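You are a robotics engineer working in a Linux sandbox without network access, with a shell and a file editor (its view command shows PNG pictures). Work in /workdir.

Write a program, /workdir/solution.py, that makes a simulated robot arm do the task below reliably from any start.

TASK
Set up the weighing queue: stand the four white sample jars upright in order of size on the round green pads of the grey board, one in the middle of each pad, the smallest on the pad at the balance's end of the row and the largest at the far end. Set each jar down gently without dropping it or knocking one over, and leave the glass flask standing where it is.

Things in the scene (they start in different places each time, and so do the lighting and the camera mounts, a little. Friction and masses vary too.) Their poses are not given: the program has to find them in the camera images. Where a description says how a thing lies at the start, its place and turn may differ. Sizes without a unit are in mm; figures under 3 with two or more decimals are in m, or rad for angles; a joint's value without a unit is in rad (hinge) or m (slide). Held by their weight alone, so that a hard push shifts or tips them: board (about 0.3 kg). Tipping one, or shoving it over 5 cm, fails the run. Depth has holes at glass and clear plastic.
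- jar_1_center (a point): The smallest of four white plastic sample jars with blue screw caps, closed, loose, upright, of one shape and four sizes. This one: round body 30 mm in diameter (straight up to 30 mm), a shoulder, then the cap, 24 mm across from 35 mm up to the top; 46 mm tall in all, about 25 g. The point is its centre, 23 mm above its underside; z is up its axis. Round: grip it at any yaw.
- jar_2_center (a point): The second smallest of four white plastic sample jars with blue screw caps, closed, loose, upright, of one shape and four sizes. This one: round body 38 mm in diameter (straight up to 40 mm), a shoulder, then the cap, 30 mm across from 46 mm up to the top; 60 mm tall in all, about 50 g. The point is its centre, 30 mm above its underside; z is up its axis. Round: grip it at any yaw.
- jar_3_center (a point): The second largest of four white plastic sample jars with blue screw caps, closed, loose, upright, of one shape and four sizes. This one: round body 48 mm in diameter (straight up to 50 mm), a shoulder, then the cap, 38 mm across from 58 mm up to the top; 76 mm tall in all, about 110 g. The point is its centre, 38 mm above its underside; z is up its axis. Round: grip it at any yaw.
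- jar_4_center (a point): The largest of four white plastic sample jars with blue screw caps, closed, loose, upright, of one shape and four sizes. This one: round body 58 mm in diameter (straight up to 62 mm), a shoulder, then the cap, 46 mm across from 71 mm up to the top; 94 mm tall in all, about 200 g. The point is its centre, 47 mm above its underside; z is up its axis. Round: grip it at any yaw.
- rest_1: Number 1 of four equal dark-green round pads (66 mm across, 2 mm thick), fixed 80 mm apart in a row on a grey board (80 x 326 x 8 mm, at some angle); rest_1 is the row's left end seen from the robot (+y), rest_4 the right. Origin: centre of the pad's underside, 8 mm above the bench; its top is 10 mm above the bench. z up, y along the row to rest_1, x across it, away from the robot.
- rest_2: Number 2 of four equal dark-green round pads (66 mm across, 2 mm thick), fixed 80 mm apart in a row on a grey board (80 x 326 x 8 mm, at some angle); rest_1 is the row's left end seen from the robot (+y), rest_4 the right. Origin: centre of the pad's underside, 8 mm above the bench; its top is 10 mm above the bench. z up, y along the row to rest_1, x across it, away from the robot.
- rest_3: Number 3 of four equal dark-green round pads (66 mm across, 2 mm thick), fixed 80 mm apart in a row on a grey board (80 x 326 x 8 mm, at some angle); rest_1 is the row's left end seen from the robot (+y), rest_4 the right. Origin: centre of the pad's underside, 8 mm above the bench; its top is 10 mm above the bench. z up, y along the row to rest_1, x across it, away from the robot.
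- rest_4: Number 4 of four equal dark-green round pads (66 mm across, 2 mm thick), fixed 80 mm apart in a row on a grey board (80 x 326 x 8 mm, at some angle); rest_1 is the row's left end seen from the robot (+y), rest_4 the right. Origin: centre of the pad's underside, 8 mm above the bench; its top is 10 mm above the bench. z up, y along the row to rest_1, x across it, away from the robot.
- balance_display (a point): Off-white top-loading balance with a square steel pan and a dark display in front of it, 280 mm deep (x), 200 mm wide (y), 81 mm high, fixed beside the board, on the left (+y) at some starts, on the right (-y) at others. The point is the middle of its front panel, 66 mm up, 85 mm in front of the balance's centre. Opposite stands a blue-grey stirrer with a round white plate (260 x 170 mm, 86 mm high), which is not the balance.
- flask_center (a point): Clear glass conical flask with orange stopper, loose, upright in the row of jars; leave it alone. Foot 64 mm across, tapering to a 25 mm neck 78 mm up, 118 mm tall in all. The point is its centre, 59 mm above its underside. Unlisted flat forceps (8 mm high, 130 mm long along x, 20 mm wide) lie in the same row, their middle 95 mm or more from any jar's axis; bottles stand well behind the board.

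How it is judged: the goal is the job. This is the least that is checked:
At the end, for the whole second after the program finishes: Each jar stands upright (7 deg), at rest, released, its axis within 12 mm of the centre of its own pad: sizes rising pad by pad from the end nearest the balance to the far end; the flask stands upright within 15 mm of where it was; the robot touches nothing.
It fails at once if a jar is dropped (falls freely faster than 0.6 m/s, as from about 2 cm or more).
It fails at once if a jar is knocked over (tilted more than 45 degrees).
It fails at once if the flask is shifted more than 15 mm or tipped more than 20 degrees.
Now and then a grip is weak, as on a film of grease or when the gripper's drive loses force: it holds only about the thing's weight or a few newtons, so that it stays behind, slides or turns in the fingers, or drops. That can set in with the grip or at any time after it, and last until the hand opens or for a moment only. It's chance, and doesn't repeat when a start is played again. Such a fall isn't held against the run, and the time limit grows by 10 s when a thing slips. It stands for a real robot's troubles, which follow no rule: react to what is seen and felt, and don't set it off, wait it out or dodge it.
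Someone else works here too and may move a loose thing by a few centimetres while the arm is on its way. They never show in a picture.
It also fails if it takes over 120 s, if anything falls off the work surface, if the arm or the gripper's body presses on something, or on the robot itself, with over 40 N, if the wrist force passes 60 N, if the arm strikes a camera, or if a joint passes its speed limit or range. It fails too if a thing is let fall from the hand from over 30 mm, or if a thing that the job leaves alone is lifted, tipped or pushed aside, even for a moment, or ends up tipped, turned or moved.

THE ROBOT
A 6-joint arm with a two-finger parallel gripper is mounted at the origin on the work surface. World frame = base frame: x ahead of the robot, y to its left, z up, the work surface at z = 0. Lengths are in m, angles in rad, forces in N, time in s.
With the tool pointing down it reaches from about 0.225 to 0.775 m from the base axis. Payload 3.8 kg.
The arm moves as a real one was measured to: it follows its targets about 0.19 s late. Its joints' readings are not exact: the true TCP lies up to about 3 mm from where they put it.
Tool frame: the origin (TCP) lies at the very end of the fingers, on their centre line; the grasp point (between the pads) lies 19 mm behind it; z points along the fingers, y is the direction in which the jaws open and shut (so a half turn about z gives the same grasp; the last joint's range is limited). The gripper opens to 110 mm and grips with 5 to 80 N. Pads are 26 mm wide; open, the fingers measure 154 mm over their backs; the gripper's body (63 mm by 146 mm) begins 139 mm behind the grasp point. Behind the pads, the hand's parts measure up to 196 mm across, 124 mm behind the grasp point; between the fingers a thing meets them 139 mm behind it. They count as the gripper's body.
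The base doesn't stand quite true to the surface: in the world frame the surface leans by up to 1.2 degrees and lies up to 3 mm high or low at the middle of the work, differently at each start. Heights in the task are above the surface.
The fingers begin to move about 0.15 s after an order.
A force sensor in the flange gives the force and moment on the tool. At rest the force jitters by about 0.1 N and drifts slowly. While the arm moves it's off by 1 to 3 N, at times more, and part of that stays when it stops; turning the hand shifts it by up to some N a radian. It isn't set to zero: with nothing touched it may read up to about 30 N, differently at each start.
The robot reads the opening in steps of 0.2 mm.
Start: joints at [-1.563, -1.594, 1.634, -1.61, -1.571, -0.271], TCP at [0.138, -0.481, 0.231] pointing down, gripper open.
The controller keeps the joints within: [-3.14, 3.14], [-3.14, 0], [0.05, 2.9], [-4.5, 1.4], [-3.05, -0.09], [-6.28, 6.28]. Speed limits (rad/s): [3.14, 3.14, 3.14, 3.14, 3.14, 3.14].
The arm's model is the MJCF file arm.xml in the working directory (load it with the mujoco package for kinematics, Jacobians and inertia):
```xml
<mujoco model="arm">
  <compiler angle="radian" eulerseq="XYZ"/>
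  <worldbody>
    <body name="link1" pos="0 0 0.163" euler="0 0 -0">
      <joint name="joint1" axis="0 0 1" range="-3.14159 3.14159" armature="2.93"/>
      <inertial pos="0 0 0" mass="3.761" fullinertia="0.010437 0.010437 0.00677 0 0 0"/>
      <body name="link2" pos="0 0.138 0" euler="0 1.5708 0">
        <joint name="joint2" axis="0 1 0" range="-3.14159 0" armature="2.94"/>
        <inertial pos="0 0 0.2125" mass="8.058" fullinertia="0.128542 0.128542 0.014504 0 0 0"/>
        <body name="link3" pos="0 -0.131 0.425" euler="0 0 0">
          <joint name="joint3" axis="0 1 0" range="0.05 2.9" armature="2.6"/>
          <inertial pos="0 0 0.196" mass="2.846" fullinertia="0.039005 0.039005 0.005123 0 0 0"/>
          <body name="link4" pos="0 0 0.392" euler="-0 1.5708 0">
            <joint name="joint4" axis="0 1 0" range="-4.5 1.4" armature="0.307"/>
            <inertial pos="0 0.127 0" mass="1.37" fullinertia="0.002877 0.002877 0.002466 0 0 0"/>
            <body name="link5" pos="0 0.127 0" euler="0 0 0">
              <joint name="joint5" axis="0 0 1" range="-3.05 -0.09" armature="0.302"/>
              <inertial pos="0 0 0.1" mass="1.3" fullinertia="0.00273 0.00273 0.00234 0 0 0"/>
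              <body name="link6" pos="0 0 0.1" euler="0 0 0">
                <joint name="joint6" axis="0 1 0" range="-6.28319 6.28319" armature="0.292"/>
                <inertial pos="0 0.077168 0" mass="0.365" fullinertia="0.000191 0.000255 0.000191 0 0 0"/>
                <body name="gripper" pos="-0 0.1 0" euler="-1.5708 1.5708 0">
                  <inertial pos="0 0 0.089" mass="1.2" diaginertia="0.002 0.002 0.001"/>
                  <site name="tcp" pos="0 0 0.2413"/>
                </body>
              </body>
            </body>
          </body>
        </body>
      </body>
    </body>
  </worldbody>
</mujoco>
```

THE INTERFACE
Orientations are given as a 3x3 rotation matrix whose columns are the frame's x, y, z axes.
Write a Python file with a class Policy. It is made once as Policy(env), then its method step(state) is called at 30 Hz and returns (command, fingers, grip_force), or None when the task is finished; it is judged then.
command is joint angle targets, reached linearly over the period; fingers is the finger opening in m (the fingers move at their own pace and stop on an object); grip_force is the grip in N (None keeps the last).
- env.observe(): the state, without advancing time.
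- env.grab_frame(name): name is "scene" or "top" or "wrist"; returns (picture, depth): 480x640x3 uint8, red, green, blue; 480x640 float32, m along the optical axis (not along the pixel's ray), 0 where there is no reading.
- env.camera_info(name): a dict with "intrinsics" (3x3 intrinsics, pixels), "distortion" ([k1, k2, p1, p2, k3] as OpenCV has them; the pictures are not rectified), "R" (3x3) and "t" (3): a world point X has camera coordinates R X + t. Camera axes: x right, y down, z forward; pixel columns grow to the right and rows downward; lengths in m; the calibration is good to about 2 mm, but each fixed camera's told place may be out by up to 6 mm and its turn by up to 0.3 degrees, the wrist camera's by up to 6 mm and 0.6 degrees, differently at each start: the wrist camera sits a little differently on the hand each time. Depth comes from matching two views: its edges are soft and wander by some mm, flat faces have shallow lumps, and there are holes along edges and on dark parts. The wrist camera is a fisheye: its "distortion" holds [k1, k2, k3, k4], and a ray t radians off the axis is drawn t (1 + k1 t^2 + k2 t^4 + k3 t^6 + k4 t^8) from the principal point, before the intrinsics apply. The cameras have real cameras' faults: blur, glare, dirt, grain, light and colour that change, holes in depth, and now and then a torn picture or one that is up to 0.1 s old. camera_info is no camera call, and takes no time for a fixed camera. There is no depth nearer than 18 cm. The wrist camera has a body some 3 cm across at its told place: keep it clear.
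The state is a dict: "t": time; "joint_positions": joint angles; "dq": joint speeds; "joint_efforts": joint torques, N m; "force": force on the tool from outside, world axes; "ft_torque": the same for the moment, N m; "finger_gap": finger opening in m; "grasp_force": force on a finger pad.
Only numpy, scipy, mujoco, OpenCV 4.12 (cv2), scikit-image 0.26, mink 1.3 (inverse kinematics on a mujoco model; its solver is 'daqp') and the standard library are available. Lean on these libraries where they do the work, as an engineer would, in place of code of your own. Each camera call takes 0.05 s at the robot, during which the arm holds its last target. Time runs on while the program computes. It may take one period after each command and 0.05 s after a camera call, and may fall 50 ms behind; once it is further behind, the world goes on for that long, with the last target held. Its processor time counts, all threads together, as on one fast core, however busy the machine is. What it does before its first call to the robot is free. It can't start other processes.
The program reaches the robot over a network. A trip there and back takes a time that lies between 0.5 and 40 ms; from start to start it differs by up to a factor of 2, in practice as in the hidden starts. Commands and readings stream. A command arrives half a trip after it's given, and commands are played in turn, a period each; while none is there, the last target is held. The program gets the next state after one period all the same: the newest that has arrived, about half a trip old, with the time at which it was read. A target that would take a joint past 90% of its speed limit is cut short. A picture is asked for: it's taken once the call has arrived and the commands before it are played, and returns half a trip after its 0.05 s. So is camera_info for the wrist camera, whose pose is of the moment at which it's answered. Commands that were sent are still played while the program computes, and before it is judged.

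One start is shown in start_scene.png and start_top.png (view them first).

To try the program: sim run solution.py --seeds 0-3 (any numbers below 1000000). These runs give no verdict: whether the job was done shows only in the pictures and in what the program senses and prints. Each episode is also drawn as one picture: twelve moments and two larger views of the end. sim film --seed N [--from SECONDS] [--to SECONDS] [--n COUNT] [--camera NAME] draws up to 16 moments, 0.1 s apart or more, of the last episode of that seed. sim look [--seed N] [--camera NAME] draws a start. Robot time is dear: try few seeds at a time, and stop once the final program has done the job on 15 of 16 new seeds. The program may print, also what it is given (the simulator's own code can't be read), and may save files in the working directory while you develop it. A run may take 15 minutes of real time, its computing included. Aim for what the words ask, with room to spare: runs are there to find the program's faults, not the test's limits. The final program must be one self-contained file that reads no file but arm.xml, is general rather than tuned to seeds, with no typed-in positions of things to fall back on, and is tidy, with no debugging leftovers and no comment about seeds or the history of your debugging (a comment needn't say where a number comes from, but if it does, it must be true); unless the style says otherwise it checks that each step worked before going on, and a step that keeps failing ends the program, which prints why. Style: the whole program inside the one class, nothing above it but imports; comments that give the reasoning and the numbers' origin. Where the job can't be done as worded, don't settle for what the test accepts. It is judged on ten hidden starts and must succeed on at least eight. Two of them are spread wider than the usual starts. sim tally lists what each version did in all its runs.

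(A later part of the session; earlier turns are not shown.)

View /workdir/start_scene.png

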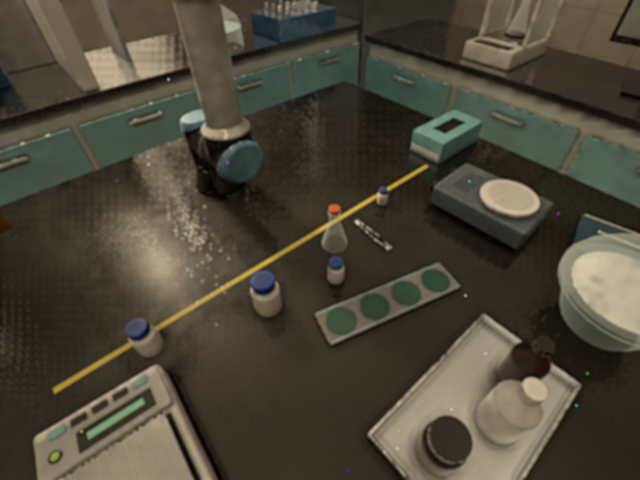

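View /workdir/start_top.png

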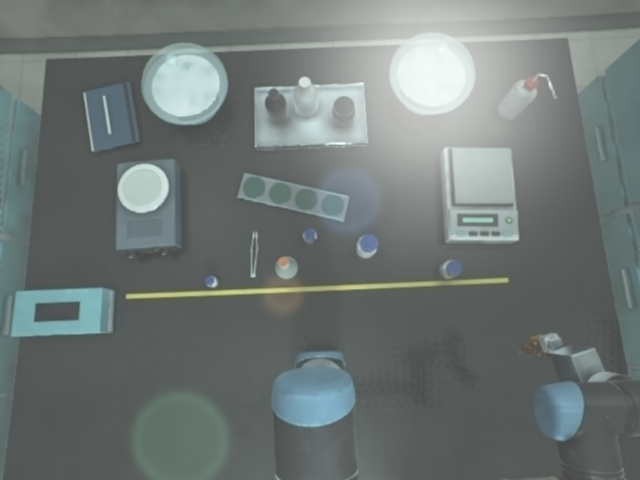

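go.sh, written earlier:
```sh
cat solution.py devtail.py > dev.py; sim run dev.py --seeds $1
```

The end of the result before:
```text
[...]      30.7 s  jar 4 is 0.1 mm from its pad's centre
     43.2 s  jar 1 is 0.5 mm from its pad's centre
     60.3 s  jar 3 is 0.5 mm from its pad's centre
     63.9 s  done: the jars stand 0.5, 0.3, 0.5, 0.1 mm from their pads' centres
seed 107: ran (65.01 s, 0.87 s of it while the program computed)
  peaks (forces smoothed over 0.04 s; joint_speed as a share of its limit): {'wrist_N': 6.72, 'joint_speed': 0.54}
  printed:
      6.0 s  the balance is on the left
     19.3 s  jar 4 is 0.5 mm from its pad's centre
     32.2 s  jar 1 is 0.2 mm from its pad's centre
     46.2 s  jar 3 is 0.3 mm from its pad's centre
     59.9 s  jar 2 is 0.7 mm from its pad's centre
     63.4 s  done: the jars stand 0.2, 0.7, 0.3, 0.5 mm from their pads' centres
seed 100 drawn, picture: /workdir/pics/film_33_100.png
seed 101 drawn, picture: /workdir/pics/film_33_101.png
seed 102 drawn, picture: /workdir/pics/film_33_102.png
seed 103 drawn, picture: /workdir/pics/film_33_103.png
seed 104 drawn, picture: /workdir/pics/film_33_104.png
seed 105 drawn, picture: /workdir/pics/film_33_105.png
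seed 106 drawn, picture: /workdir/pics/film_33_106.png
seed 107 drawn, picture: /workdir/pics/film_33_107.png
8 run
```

```bash
cd /workdir; sim run solution.py --seeds 108-115; python - <<'E'
import cv2,glob,numpy as np
for name,R in(('v.png',range(100,108)),('v2.png',range(108,116))):
    r=[]
    for s in R:
        im=cv2.imread(sorted(glob.glob(f'pics/film_*_{s}.png'))[-1])
        a=cv2.resize(im[780:960,80:520],None,fx=2,fy=2,interpolation=2);cv2.putText(a,str(s),(5,25),0,.9,(0,255,255),2);r.append(a)
    cv2.imwrite(name,np.vstack([np.hstack(r[i:i+2]) for i in range(0,8,2)]))
E
```

View /workdir/v.png

View /workdir/v2.png

```text
seed 108: ran (67.53 s, 1.23 s of it while the program computed)
  peaks (forces smoothed over 0.04 s; joint_speed as a share of its limit): {'wrist_N': 6.26, 'joint_speed': 0.54}; upsets: ['jar_1 was moved 27 mm at 2.6 s']
  printed:
      6.0 s  the balance is on the left
     18.4 s  jar 1 is 0.3 mm from its pad's centre
     31.6 s  jar 4 is 0.5 mm from its pad's centre
     48.5 s  jar 3 is 0.5 mm from its pad's centre
     64.0 s  jar 2 is 0.8 mm from its pad's centre
     66.0 s  done: the jars stand 0.3, 0.8, 0.5, 0.5 mm from their pads' centres
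seed 109: ran (65.62 s, 0.95 s of it while the program computed)
  peaks (forces smoothed over 0.04 s; joint_speed as a share of its limit): {'wrist_N': 5.14, 'joint_speed': 0.53}
  printed:
      5.9 s  the balance is on the right
     19.4 s  jar 4 is 0.8 mm from its pad's centre
     32.2 s  jar 3 is 0.6 mm from its pad's centre
     45.5 s  jar 2 is 1.0 mm from its pad's centre
     51.3 s  weak grip on jar 1 (1 N): letting go to grip anew
     62.1 s  jar 1 is 1.0 mm from its pad's centre
     64.1 s  done: the jars stand 1.0, 1.0, 0.6, 0.8 mm from their pads' centres
seed 110: ran (66.02 s, 0.89 s of it while the program computed)
  peaks (forces smoothed over 0.04 s; joint_speed as a share of its limit): {'wrist_N': 6.41, 'joint_speed': 0.53}
  printed:
      6.0 s  the balance is on the right
     19.4 s  jar 3 is 0.8 mm from its pad's centre
     33.3 s  jar 1 is 0.5 mm from its pad's centre
     47.1 s  jar 4 is 0.7 mm from its pad's centre
     62.6 s  jar 2 is 0.4 mm from its pad's centre
     64.5 s  done: the jars stand 0.5, 0.4, 0.8, 0.7 mm from their pads' centres
seed 111: ran (65.49 s, 1.12 s of it while the program computed)
  peaks (forces smoothed over 0.04 s; joint_speed as a share of its limit): {'wrist_N': 6.56, 'joint_speed': 0.57}
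  printed:
      5.8 s  the balance is on the left
     18.6 s  jar 1 is 0.1 mm from its pad's centre
     31.3 s  jar 4 is 0.3 mm from its pad's centre
     45.6 s  jar 3 is 0.1 mm from its pad's centre
     60.4 s  jar 2 is 0.3 mm from its pad's centre
     63.9 s  done: the jars stand 0.1, 0.3, 0.1, 0.3 mm from their pads' centres
seed 112: ran (67.06 s, 1.1 s of it while the program computed)
  peaks (forces smoothed over 0.04 s; joint_speed as a share of its limit): {'wrist_N': 5.07, 'joint_speed': 0.56}
  printed:
      6.0 s  the balance is on the left
     12.4 s  weak grip on jar 3 (11 N): letting go to grip anew
     20.3 s  jar 3 is 0.1 mm from its pad's centre
     25.6 s  weak grip on jar 2 (11 N): letting go to grip anew
     34.5 s  jar 2 is 0.4 mm from its pad's centre
     49.0 s  jar 4 is 0.6 mm from its pad's centre
     63.5 s  jar 1 is 0.4 mm from its pad's centre
     65.5 s  done: the jars stand 0.4, 0.4, 0.1, 0.6 mm from their pads' centres
seed 113: ran (70.33 s, 1.07 s of it while the program computed)
  peaks (forces smoothed over 0.04 s; joint_speed as a share of its limit): {'wrist_N': 6.99, 'joint_speed': 0.53}
  printed:
      6.0 s  the balance is on the left
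     19.6 s  jar 2 is 0.4 mm from its pad's centre
     34.1 s  jar 1 is 0.5 mm from its pad's centre
     49.1 s  jar 4 is 0.4 mm from its pad's centre
     65.1 s  jar 3 is 0.6 mm from its pad's centre
     68.8 s  done: the jars stand 0.5, 0.4, 0.6, 0.4 mm from their pads' centres
seed 114: ran (67.18 s, 0.97 s of it while the program computed)
  peaks (forces smoothed over 0.04 s; joint_speed as a share of its limit): {'wrist_N': 5.81, 'joint_speed': 0.53}
  printed:
      6.0 s  the balance is on the right
     19.2 s  jar 1 is 0.1 mm from its pad's centre
     32.7 s  jar 3 is 0.5 mm from its pad's centre
     47.2 s  jar 4 is 0.3 mm from its pad's centre
     62.0 s  jar 2 is 0.3 mm from its pad's centre
     65.6 s  done: the jars stand 0.1, 0.3, 0.5, 0.3 mm from their pads' centres
seed 115: ran (67.33 s, 0.84 s of it while the program computed)
  peaks (forces smoothed over 0.04 s; joint_speed as a share of its limit): {'wrist_N': 6.1, 'joint_speed': 0.53}
  printed:
      6.0 s  the balance is on the right
     19.3 s  jar 4 is 0.4 mm from its pad's centre
     31.9 s  jar 3 is 0.4 mm from its pad's centre
     45.4 s  jar 2 is 0.9 mm from its pad's centre
     63.6 s  jar 1 is 0.6 mm from its pad's centre
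     65.8 s  done: the jars stand 0.6, 0.9, 0.4, 0.4 mm from their pads' centres
seed 108 drawn, picture: /workdir/pics/film_41_108.png
seed 109 drawn, picture: /workdir/pics/film_41_109.png
seed 110 drawn, picture: /workdir/pics/film_41_110.png
seed 111 drawn, picture: /workdir/pics/film_41_111.png
seed 112 drawn, picture: /workdir/pics/film_41_112.png
seed 113 drawn, picture: /workdir/pics/film_41_113.png
seed 114 drawn, picture: /workdir/pics/film_41_114.png
seed 115 drawn, picture: /workdir/pics/film_41_115.png
8 run
```

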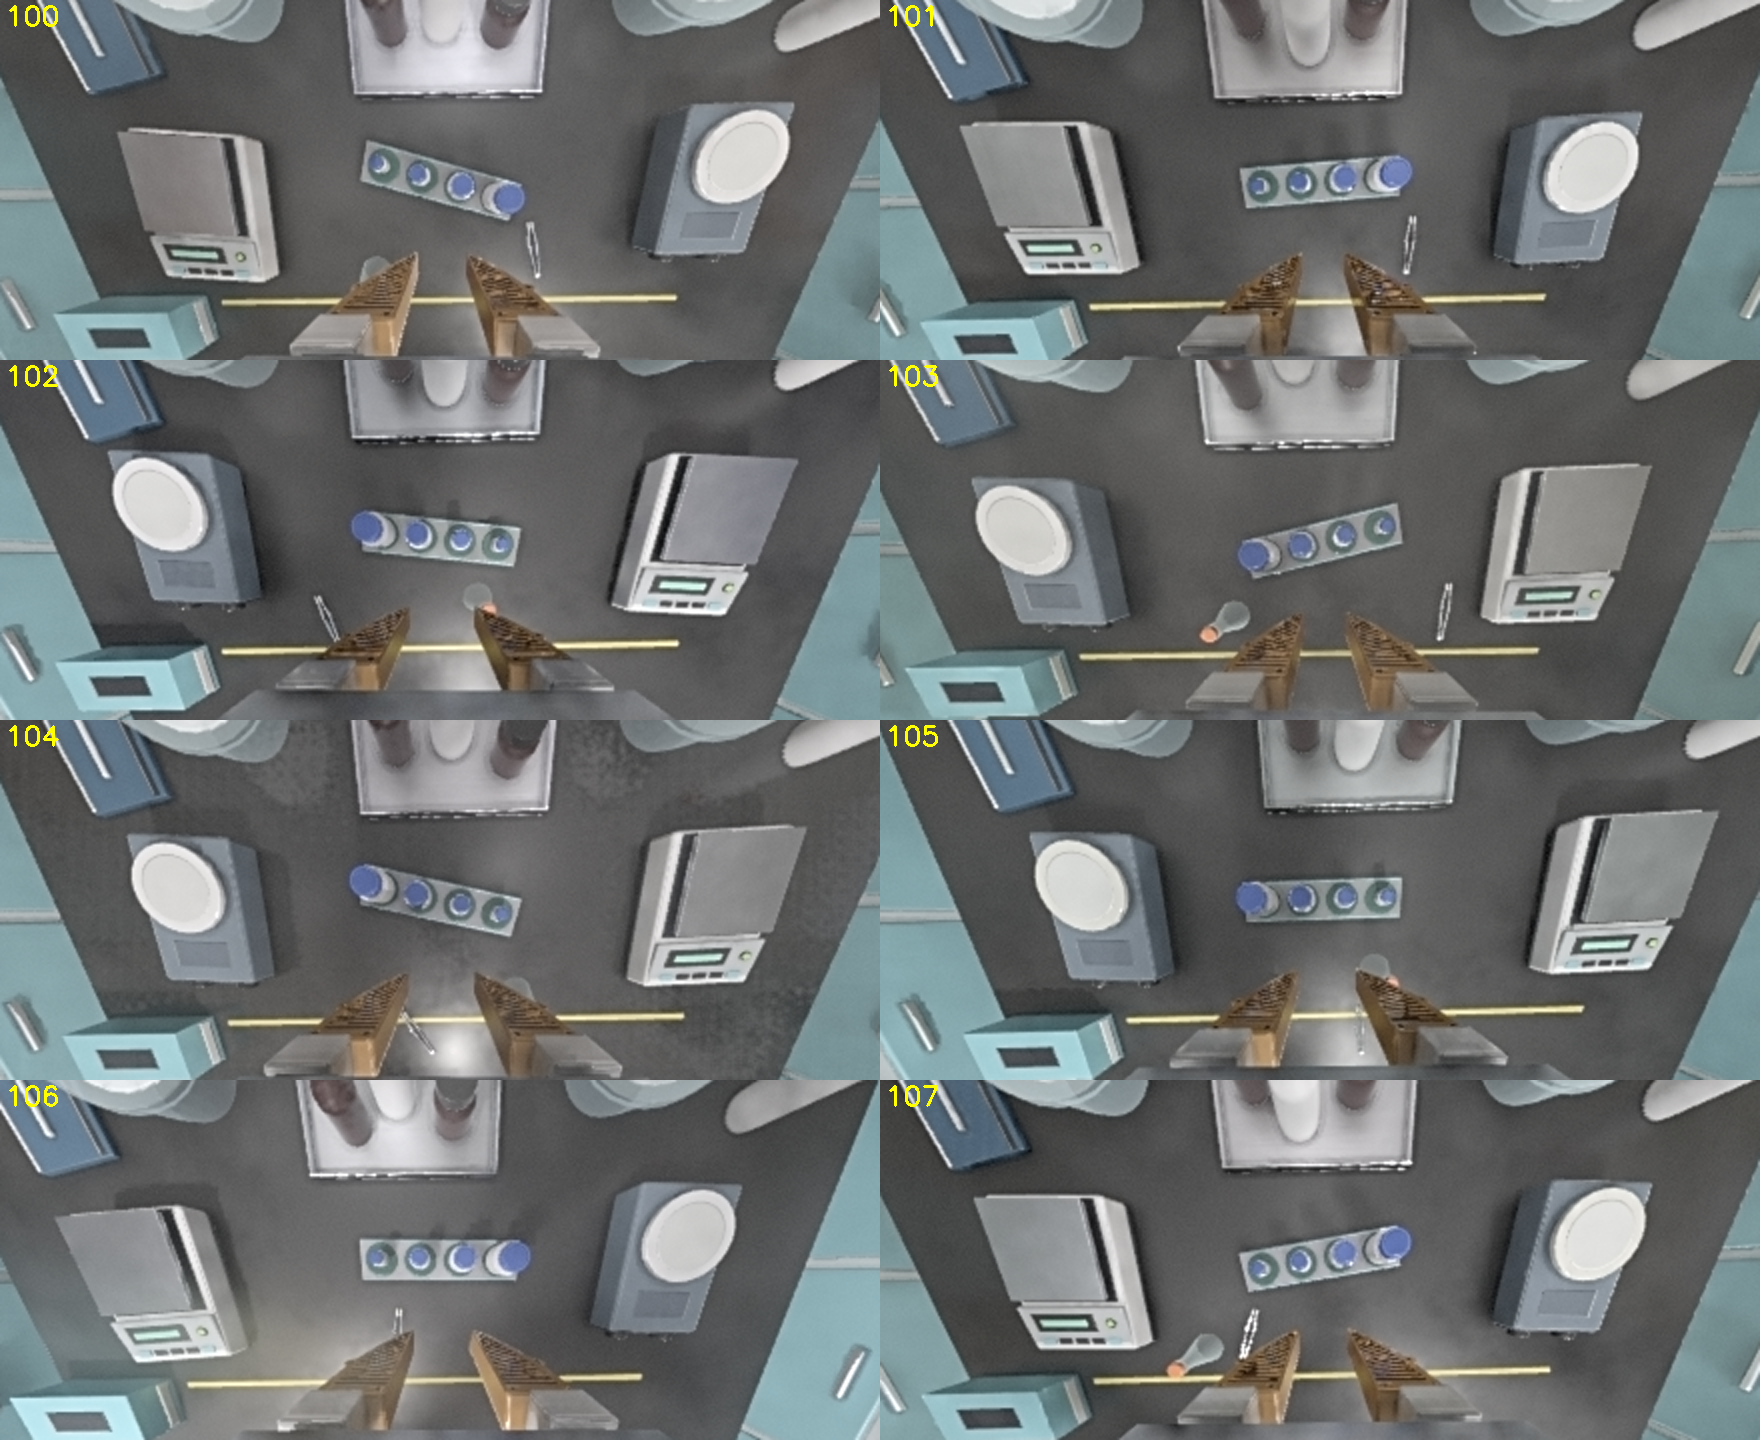

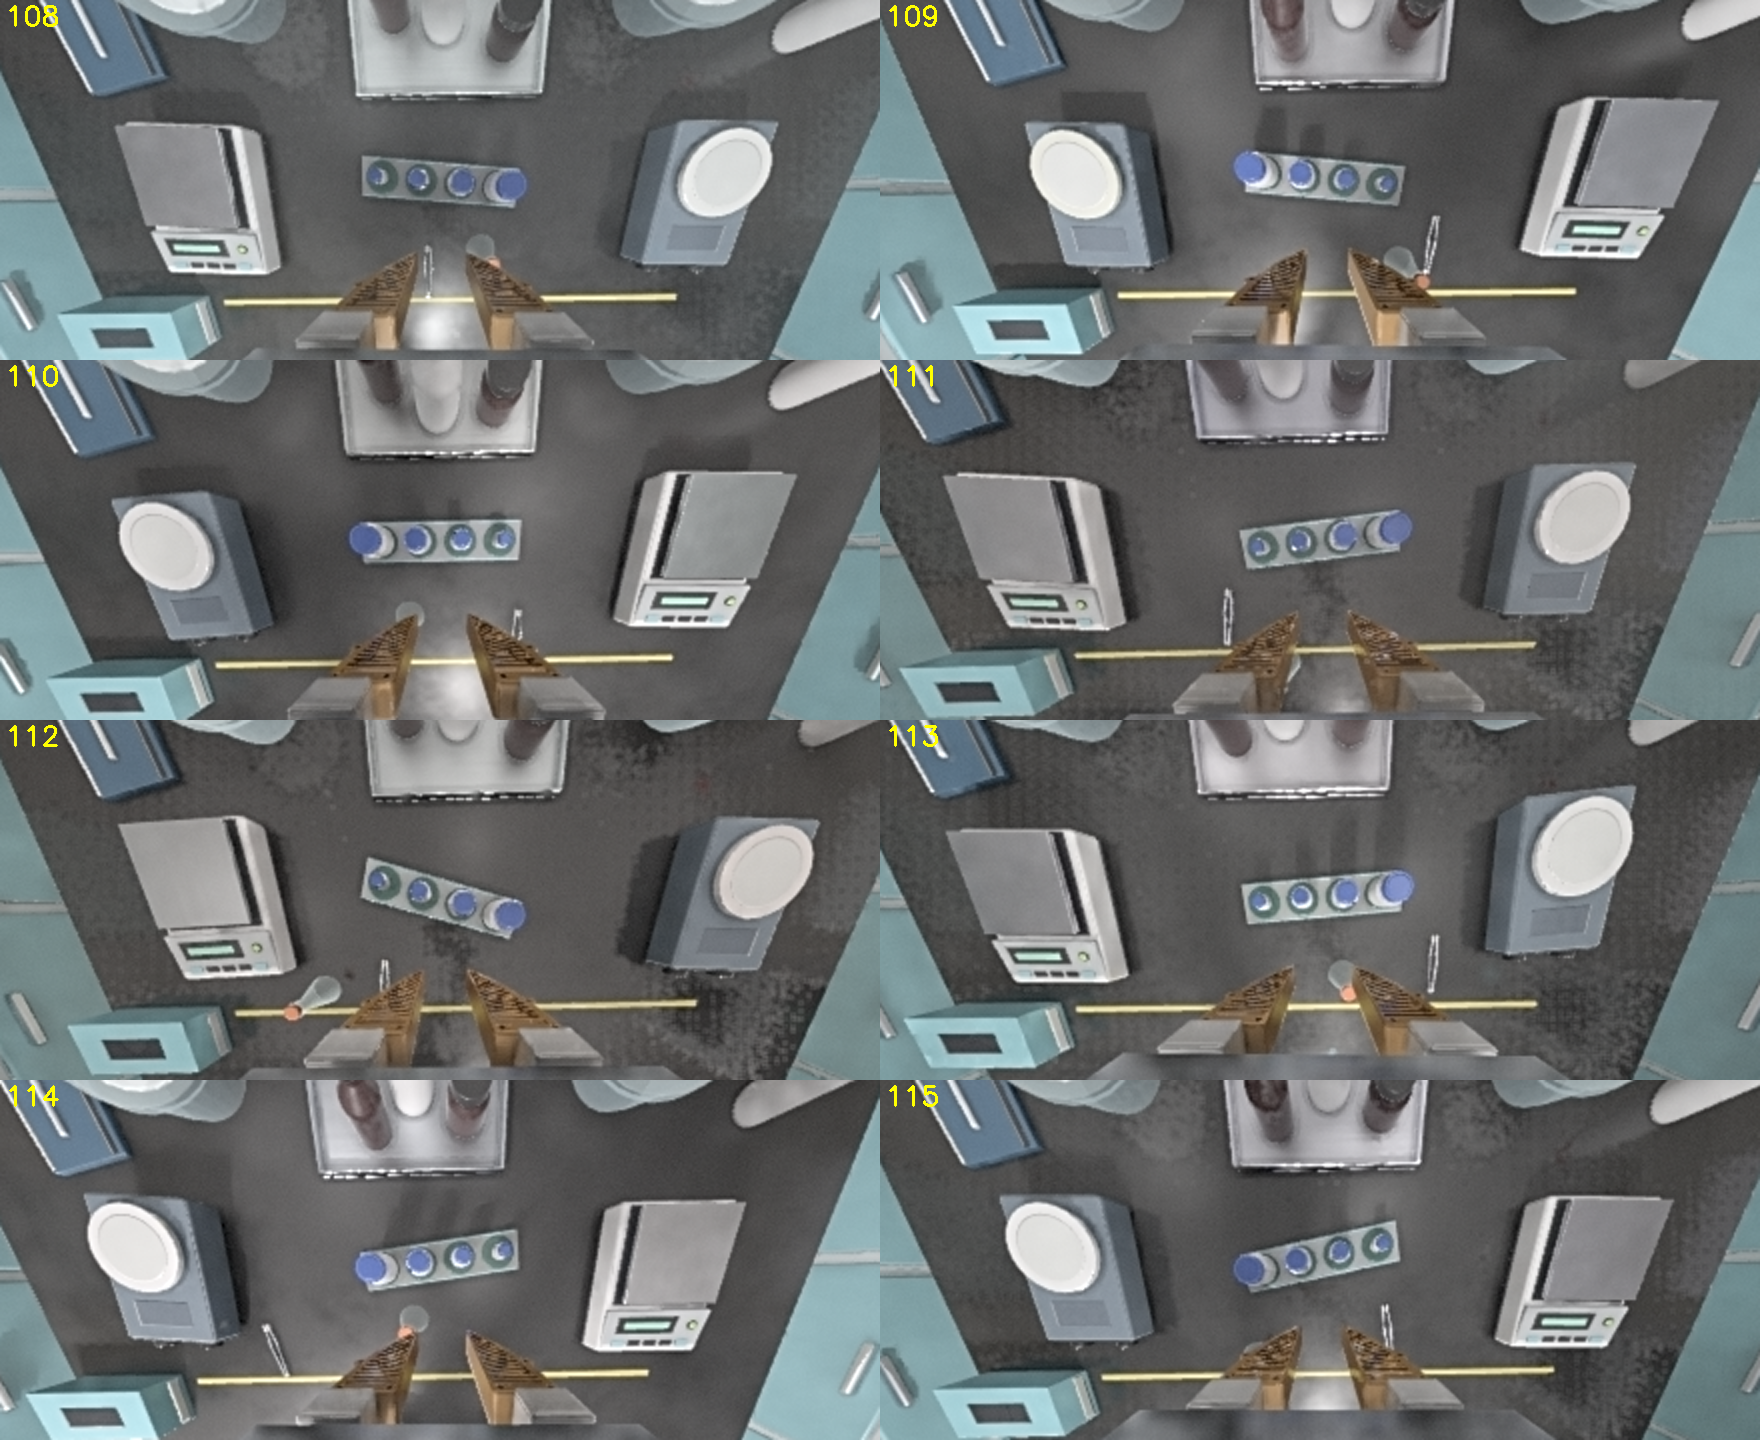

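```bash
cd /workdir; python - <<'E'
import cv2,glob,numpy as np
r=[]
for s in range(100,116):
    im=cv2.imread(sorted(glob.glob(f'pics/film_*_{s}.png'))[-1])
    a=im[:225,:300];b=im[450:675,900:1200]
    x=np.hstack([cv2.resize(i[55:185,50:240],None,fx=1.7,fy=1.7,interpolation=2) for i in(a,b)]);cv2.putText(x,str(s),(5,20),0,.7,(0,255,255),2);r.append(x)
r+=[r[0]*0]*2
cv2.imwrite('pics/ends.png',np.vstack([np.hstack(r[i:i+3]) for i in range(0,18,3)]))
E
sim tally; mkdir -p dev; mv an*.py c.py c2.py dev.py devtail.py ed.py go.sh o2.py o3.py off*.py probe.py tr.py v.py v*.png data dev/; rm -rf __pycache__; ls
```

View /workdir/pics/ends.png

```text
version 1, probe.py: 2 runs, on seeds 0-1; peak wrist force 0 N, highest fall 0 mm, largest shift of a thing to be left alone 0 mm
version 2, probe.py: 6 runs, on seeds 1-2,5-6,9,11; peak wrist force 2 N, highest fall 0 mm, largest shift of a thing to be left alone 0 mm
version 3, solution.py: 1 runs, on seeds 2; peak wrist force 7 N, highest fall 0 mm, largest shift of a thing to be left alone 0 mm
version 4, dev.py: 4 runs, on seeds 3-6; peak wrist force 20 N, highest fall 0 mm, largest shift of a thing to be left alone 0 mm
version 5, dev.py: 6 runs, on seeds 4-9; peak wrist force 7 N, highest fall 0 mm, largest shift of a thing to be left alone 0 mm
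version 6, dev.py: 6 runs, on seeds 10-15; peak wrist force 7 N, highest fall 0 mm, largest shift of a thing to be left alone 0 mm
version 7, solution.py as it stands: 16 runs, on seeds 100-115; peak wrist force 8 N, highest fall 0 mm, largest shift of a thing to be left alone 0 mm
arm.xml
dev
pics
solution.py
start_scene.png
start_top.png
```

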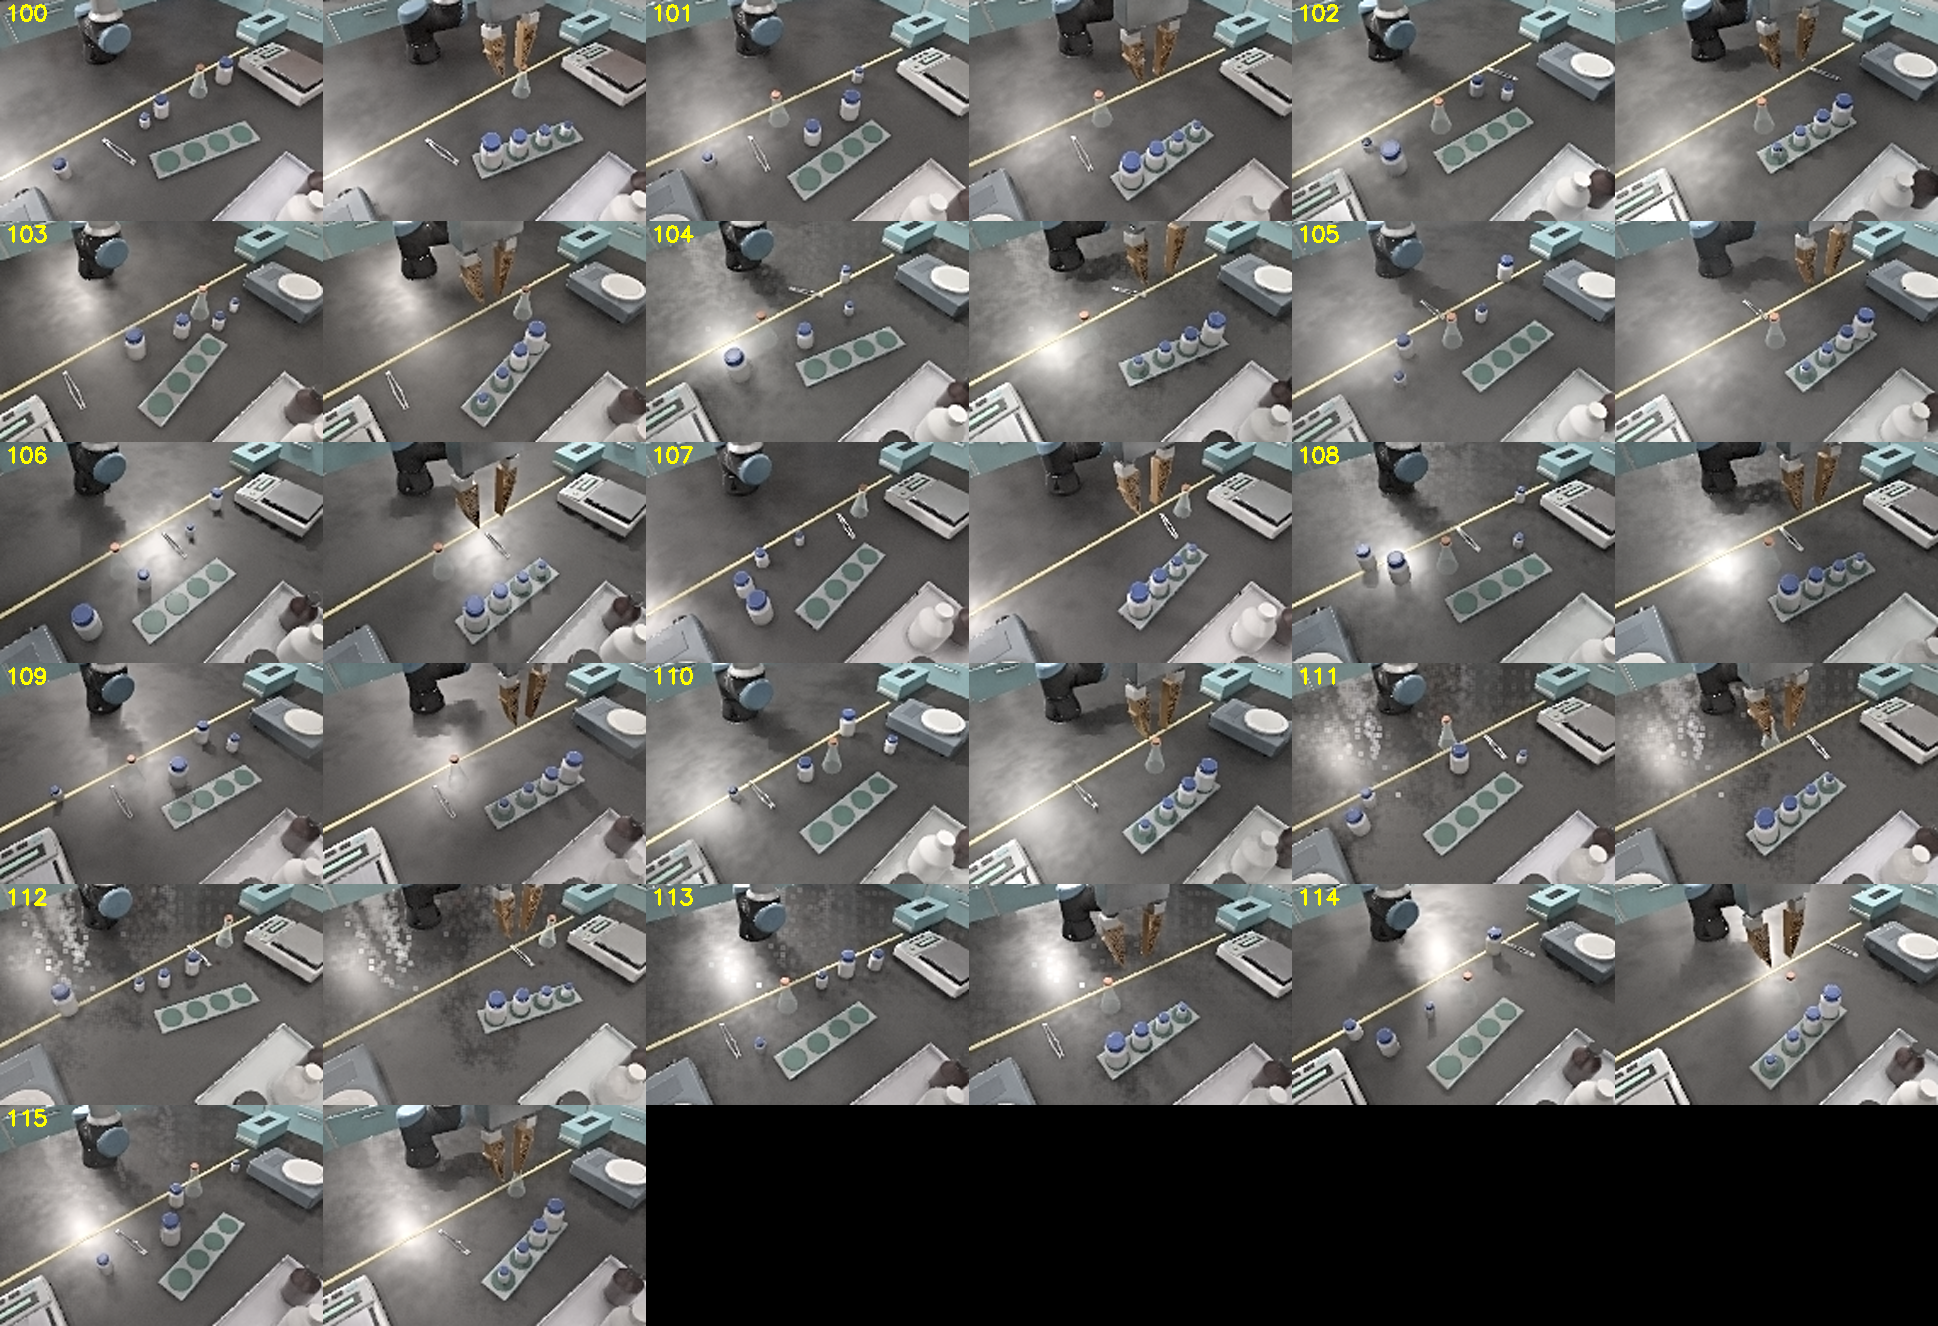

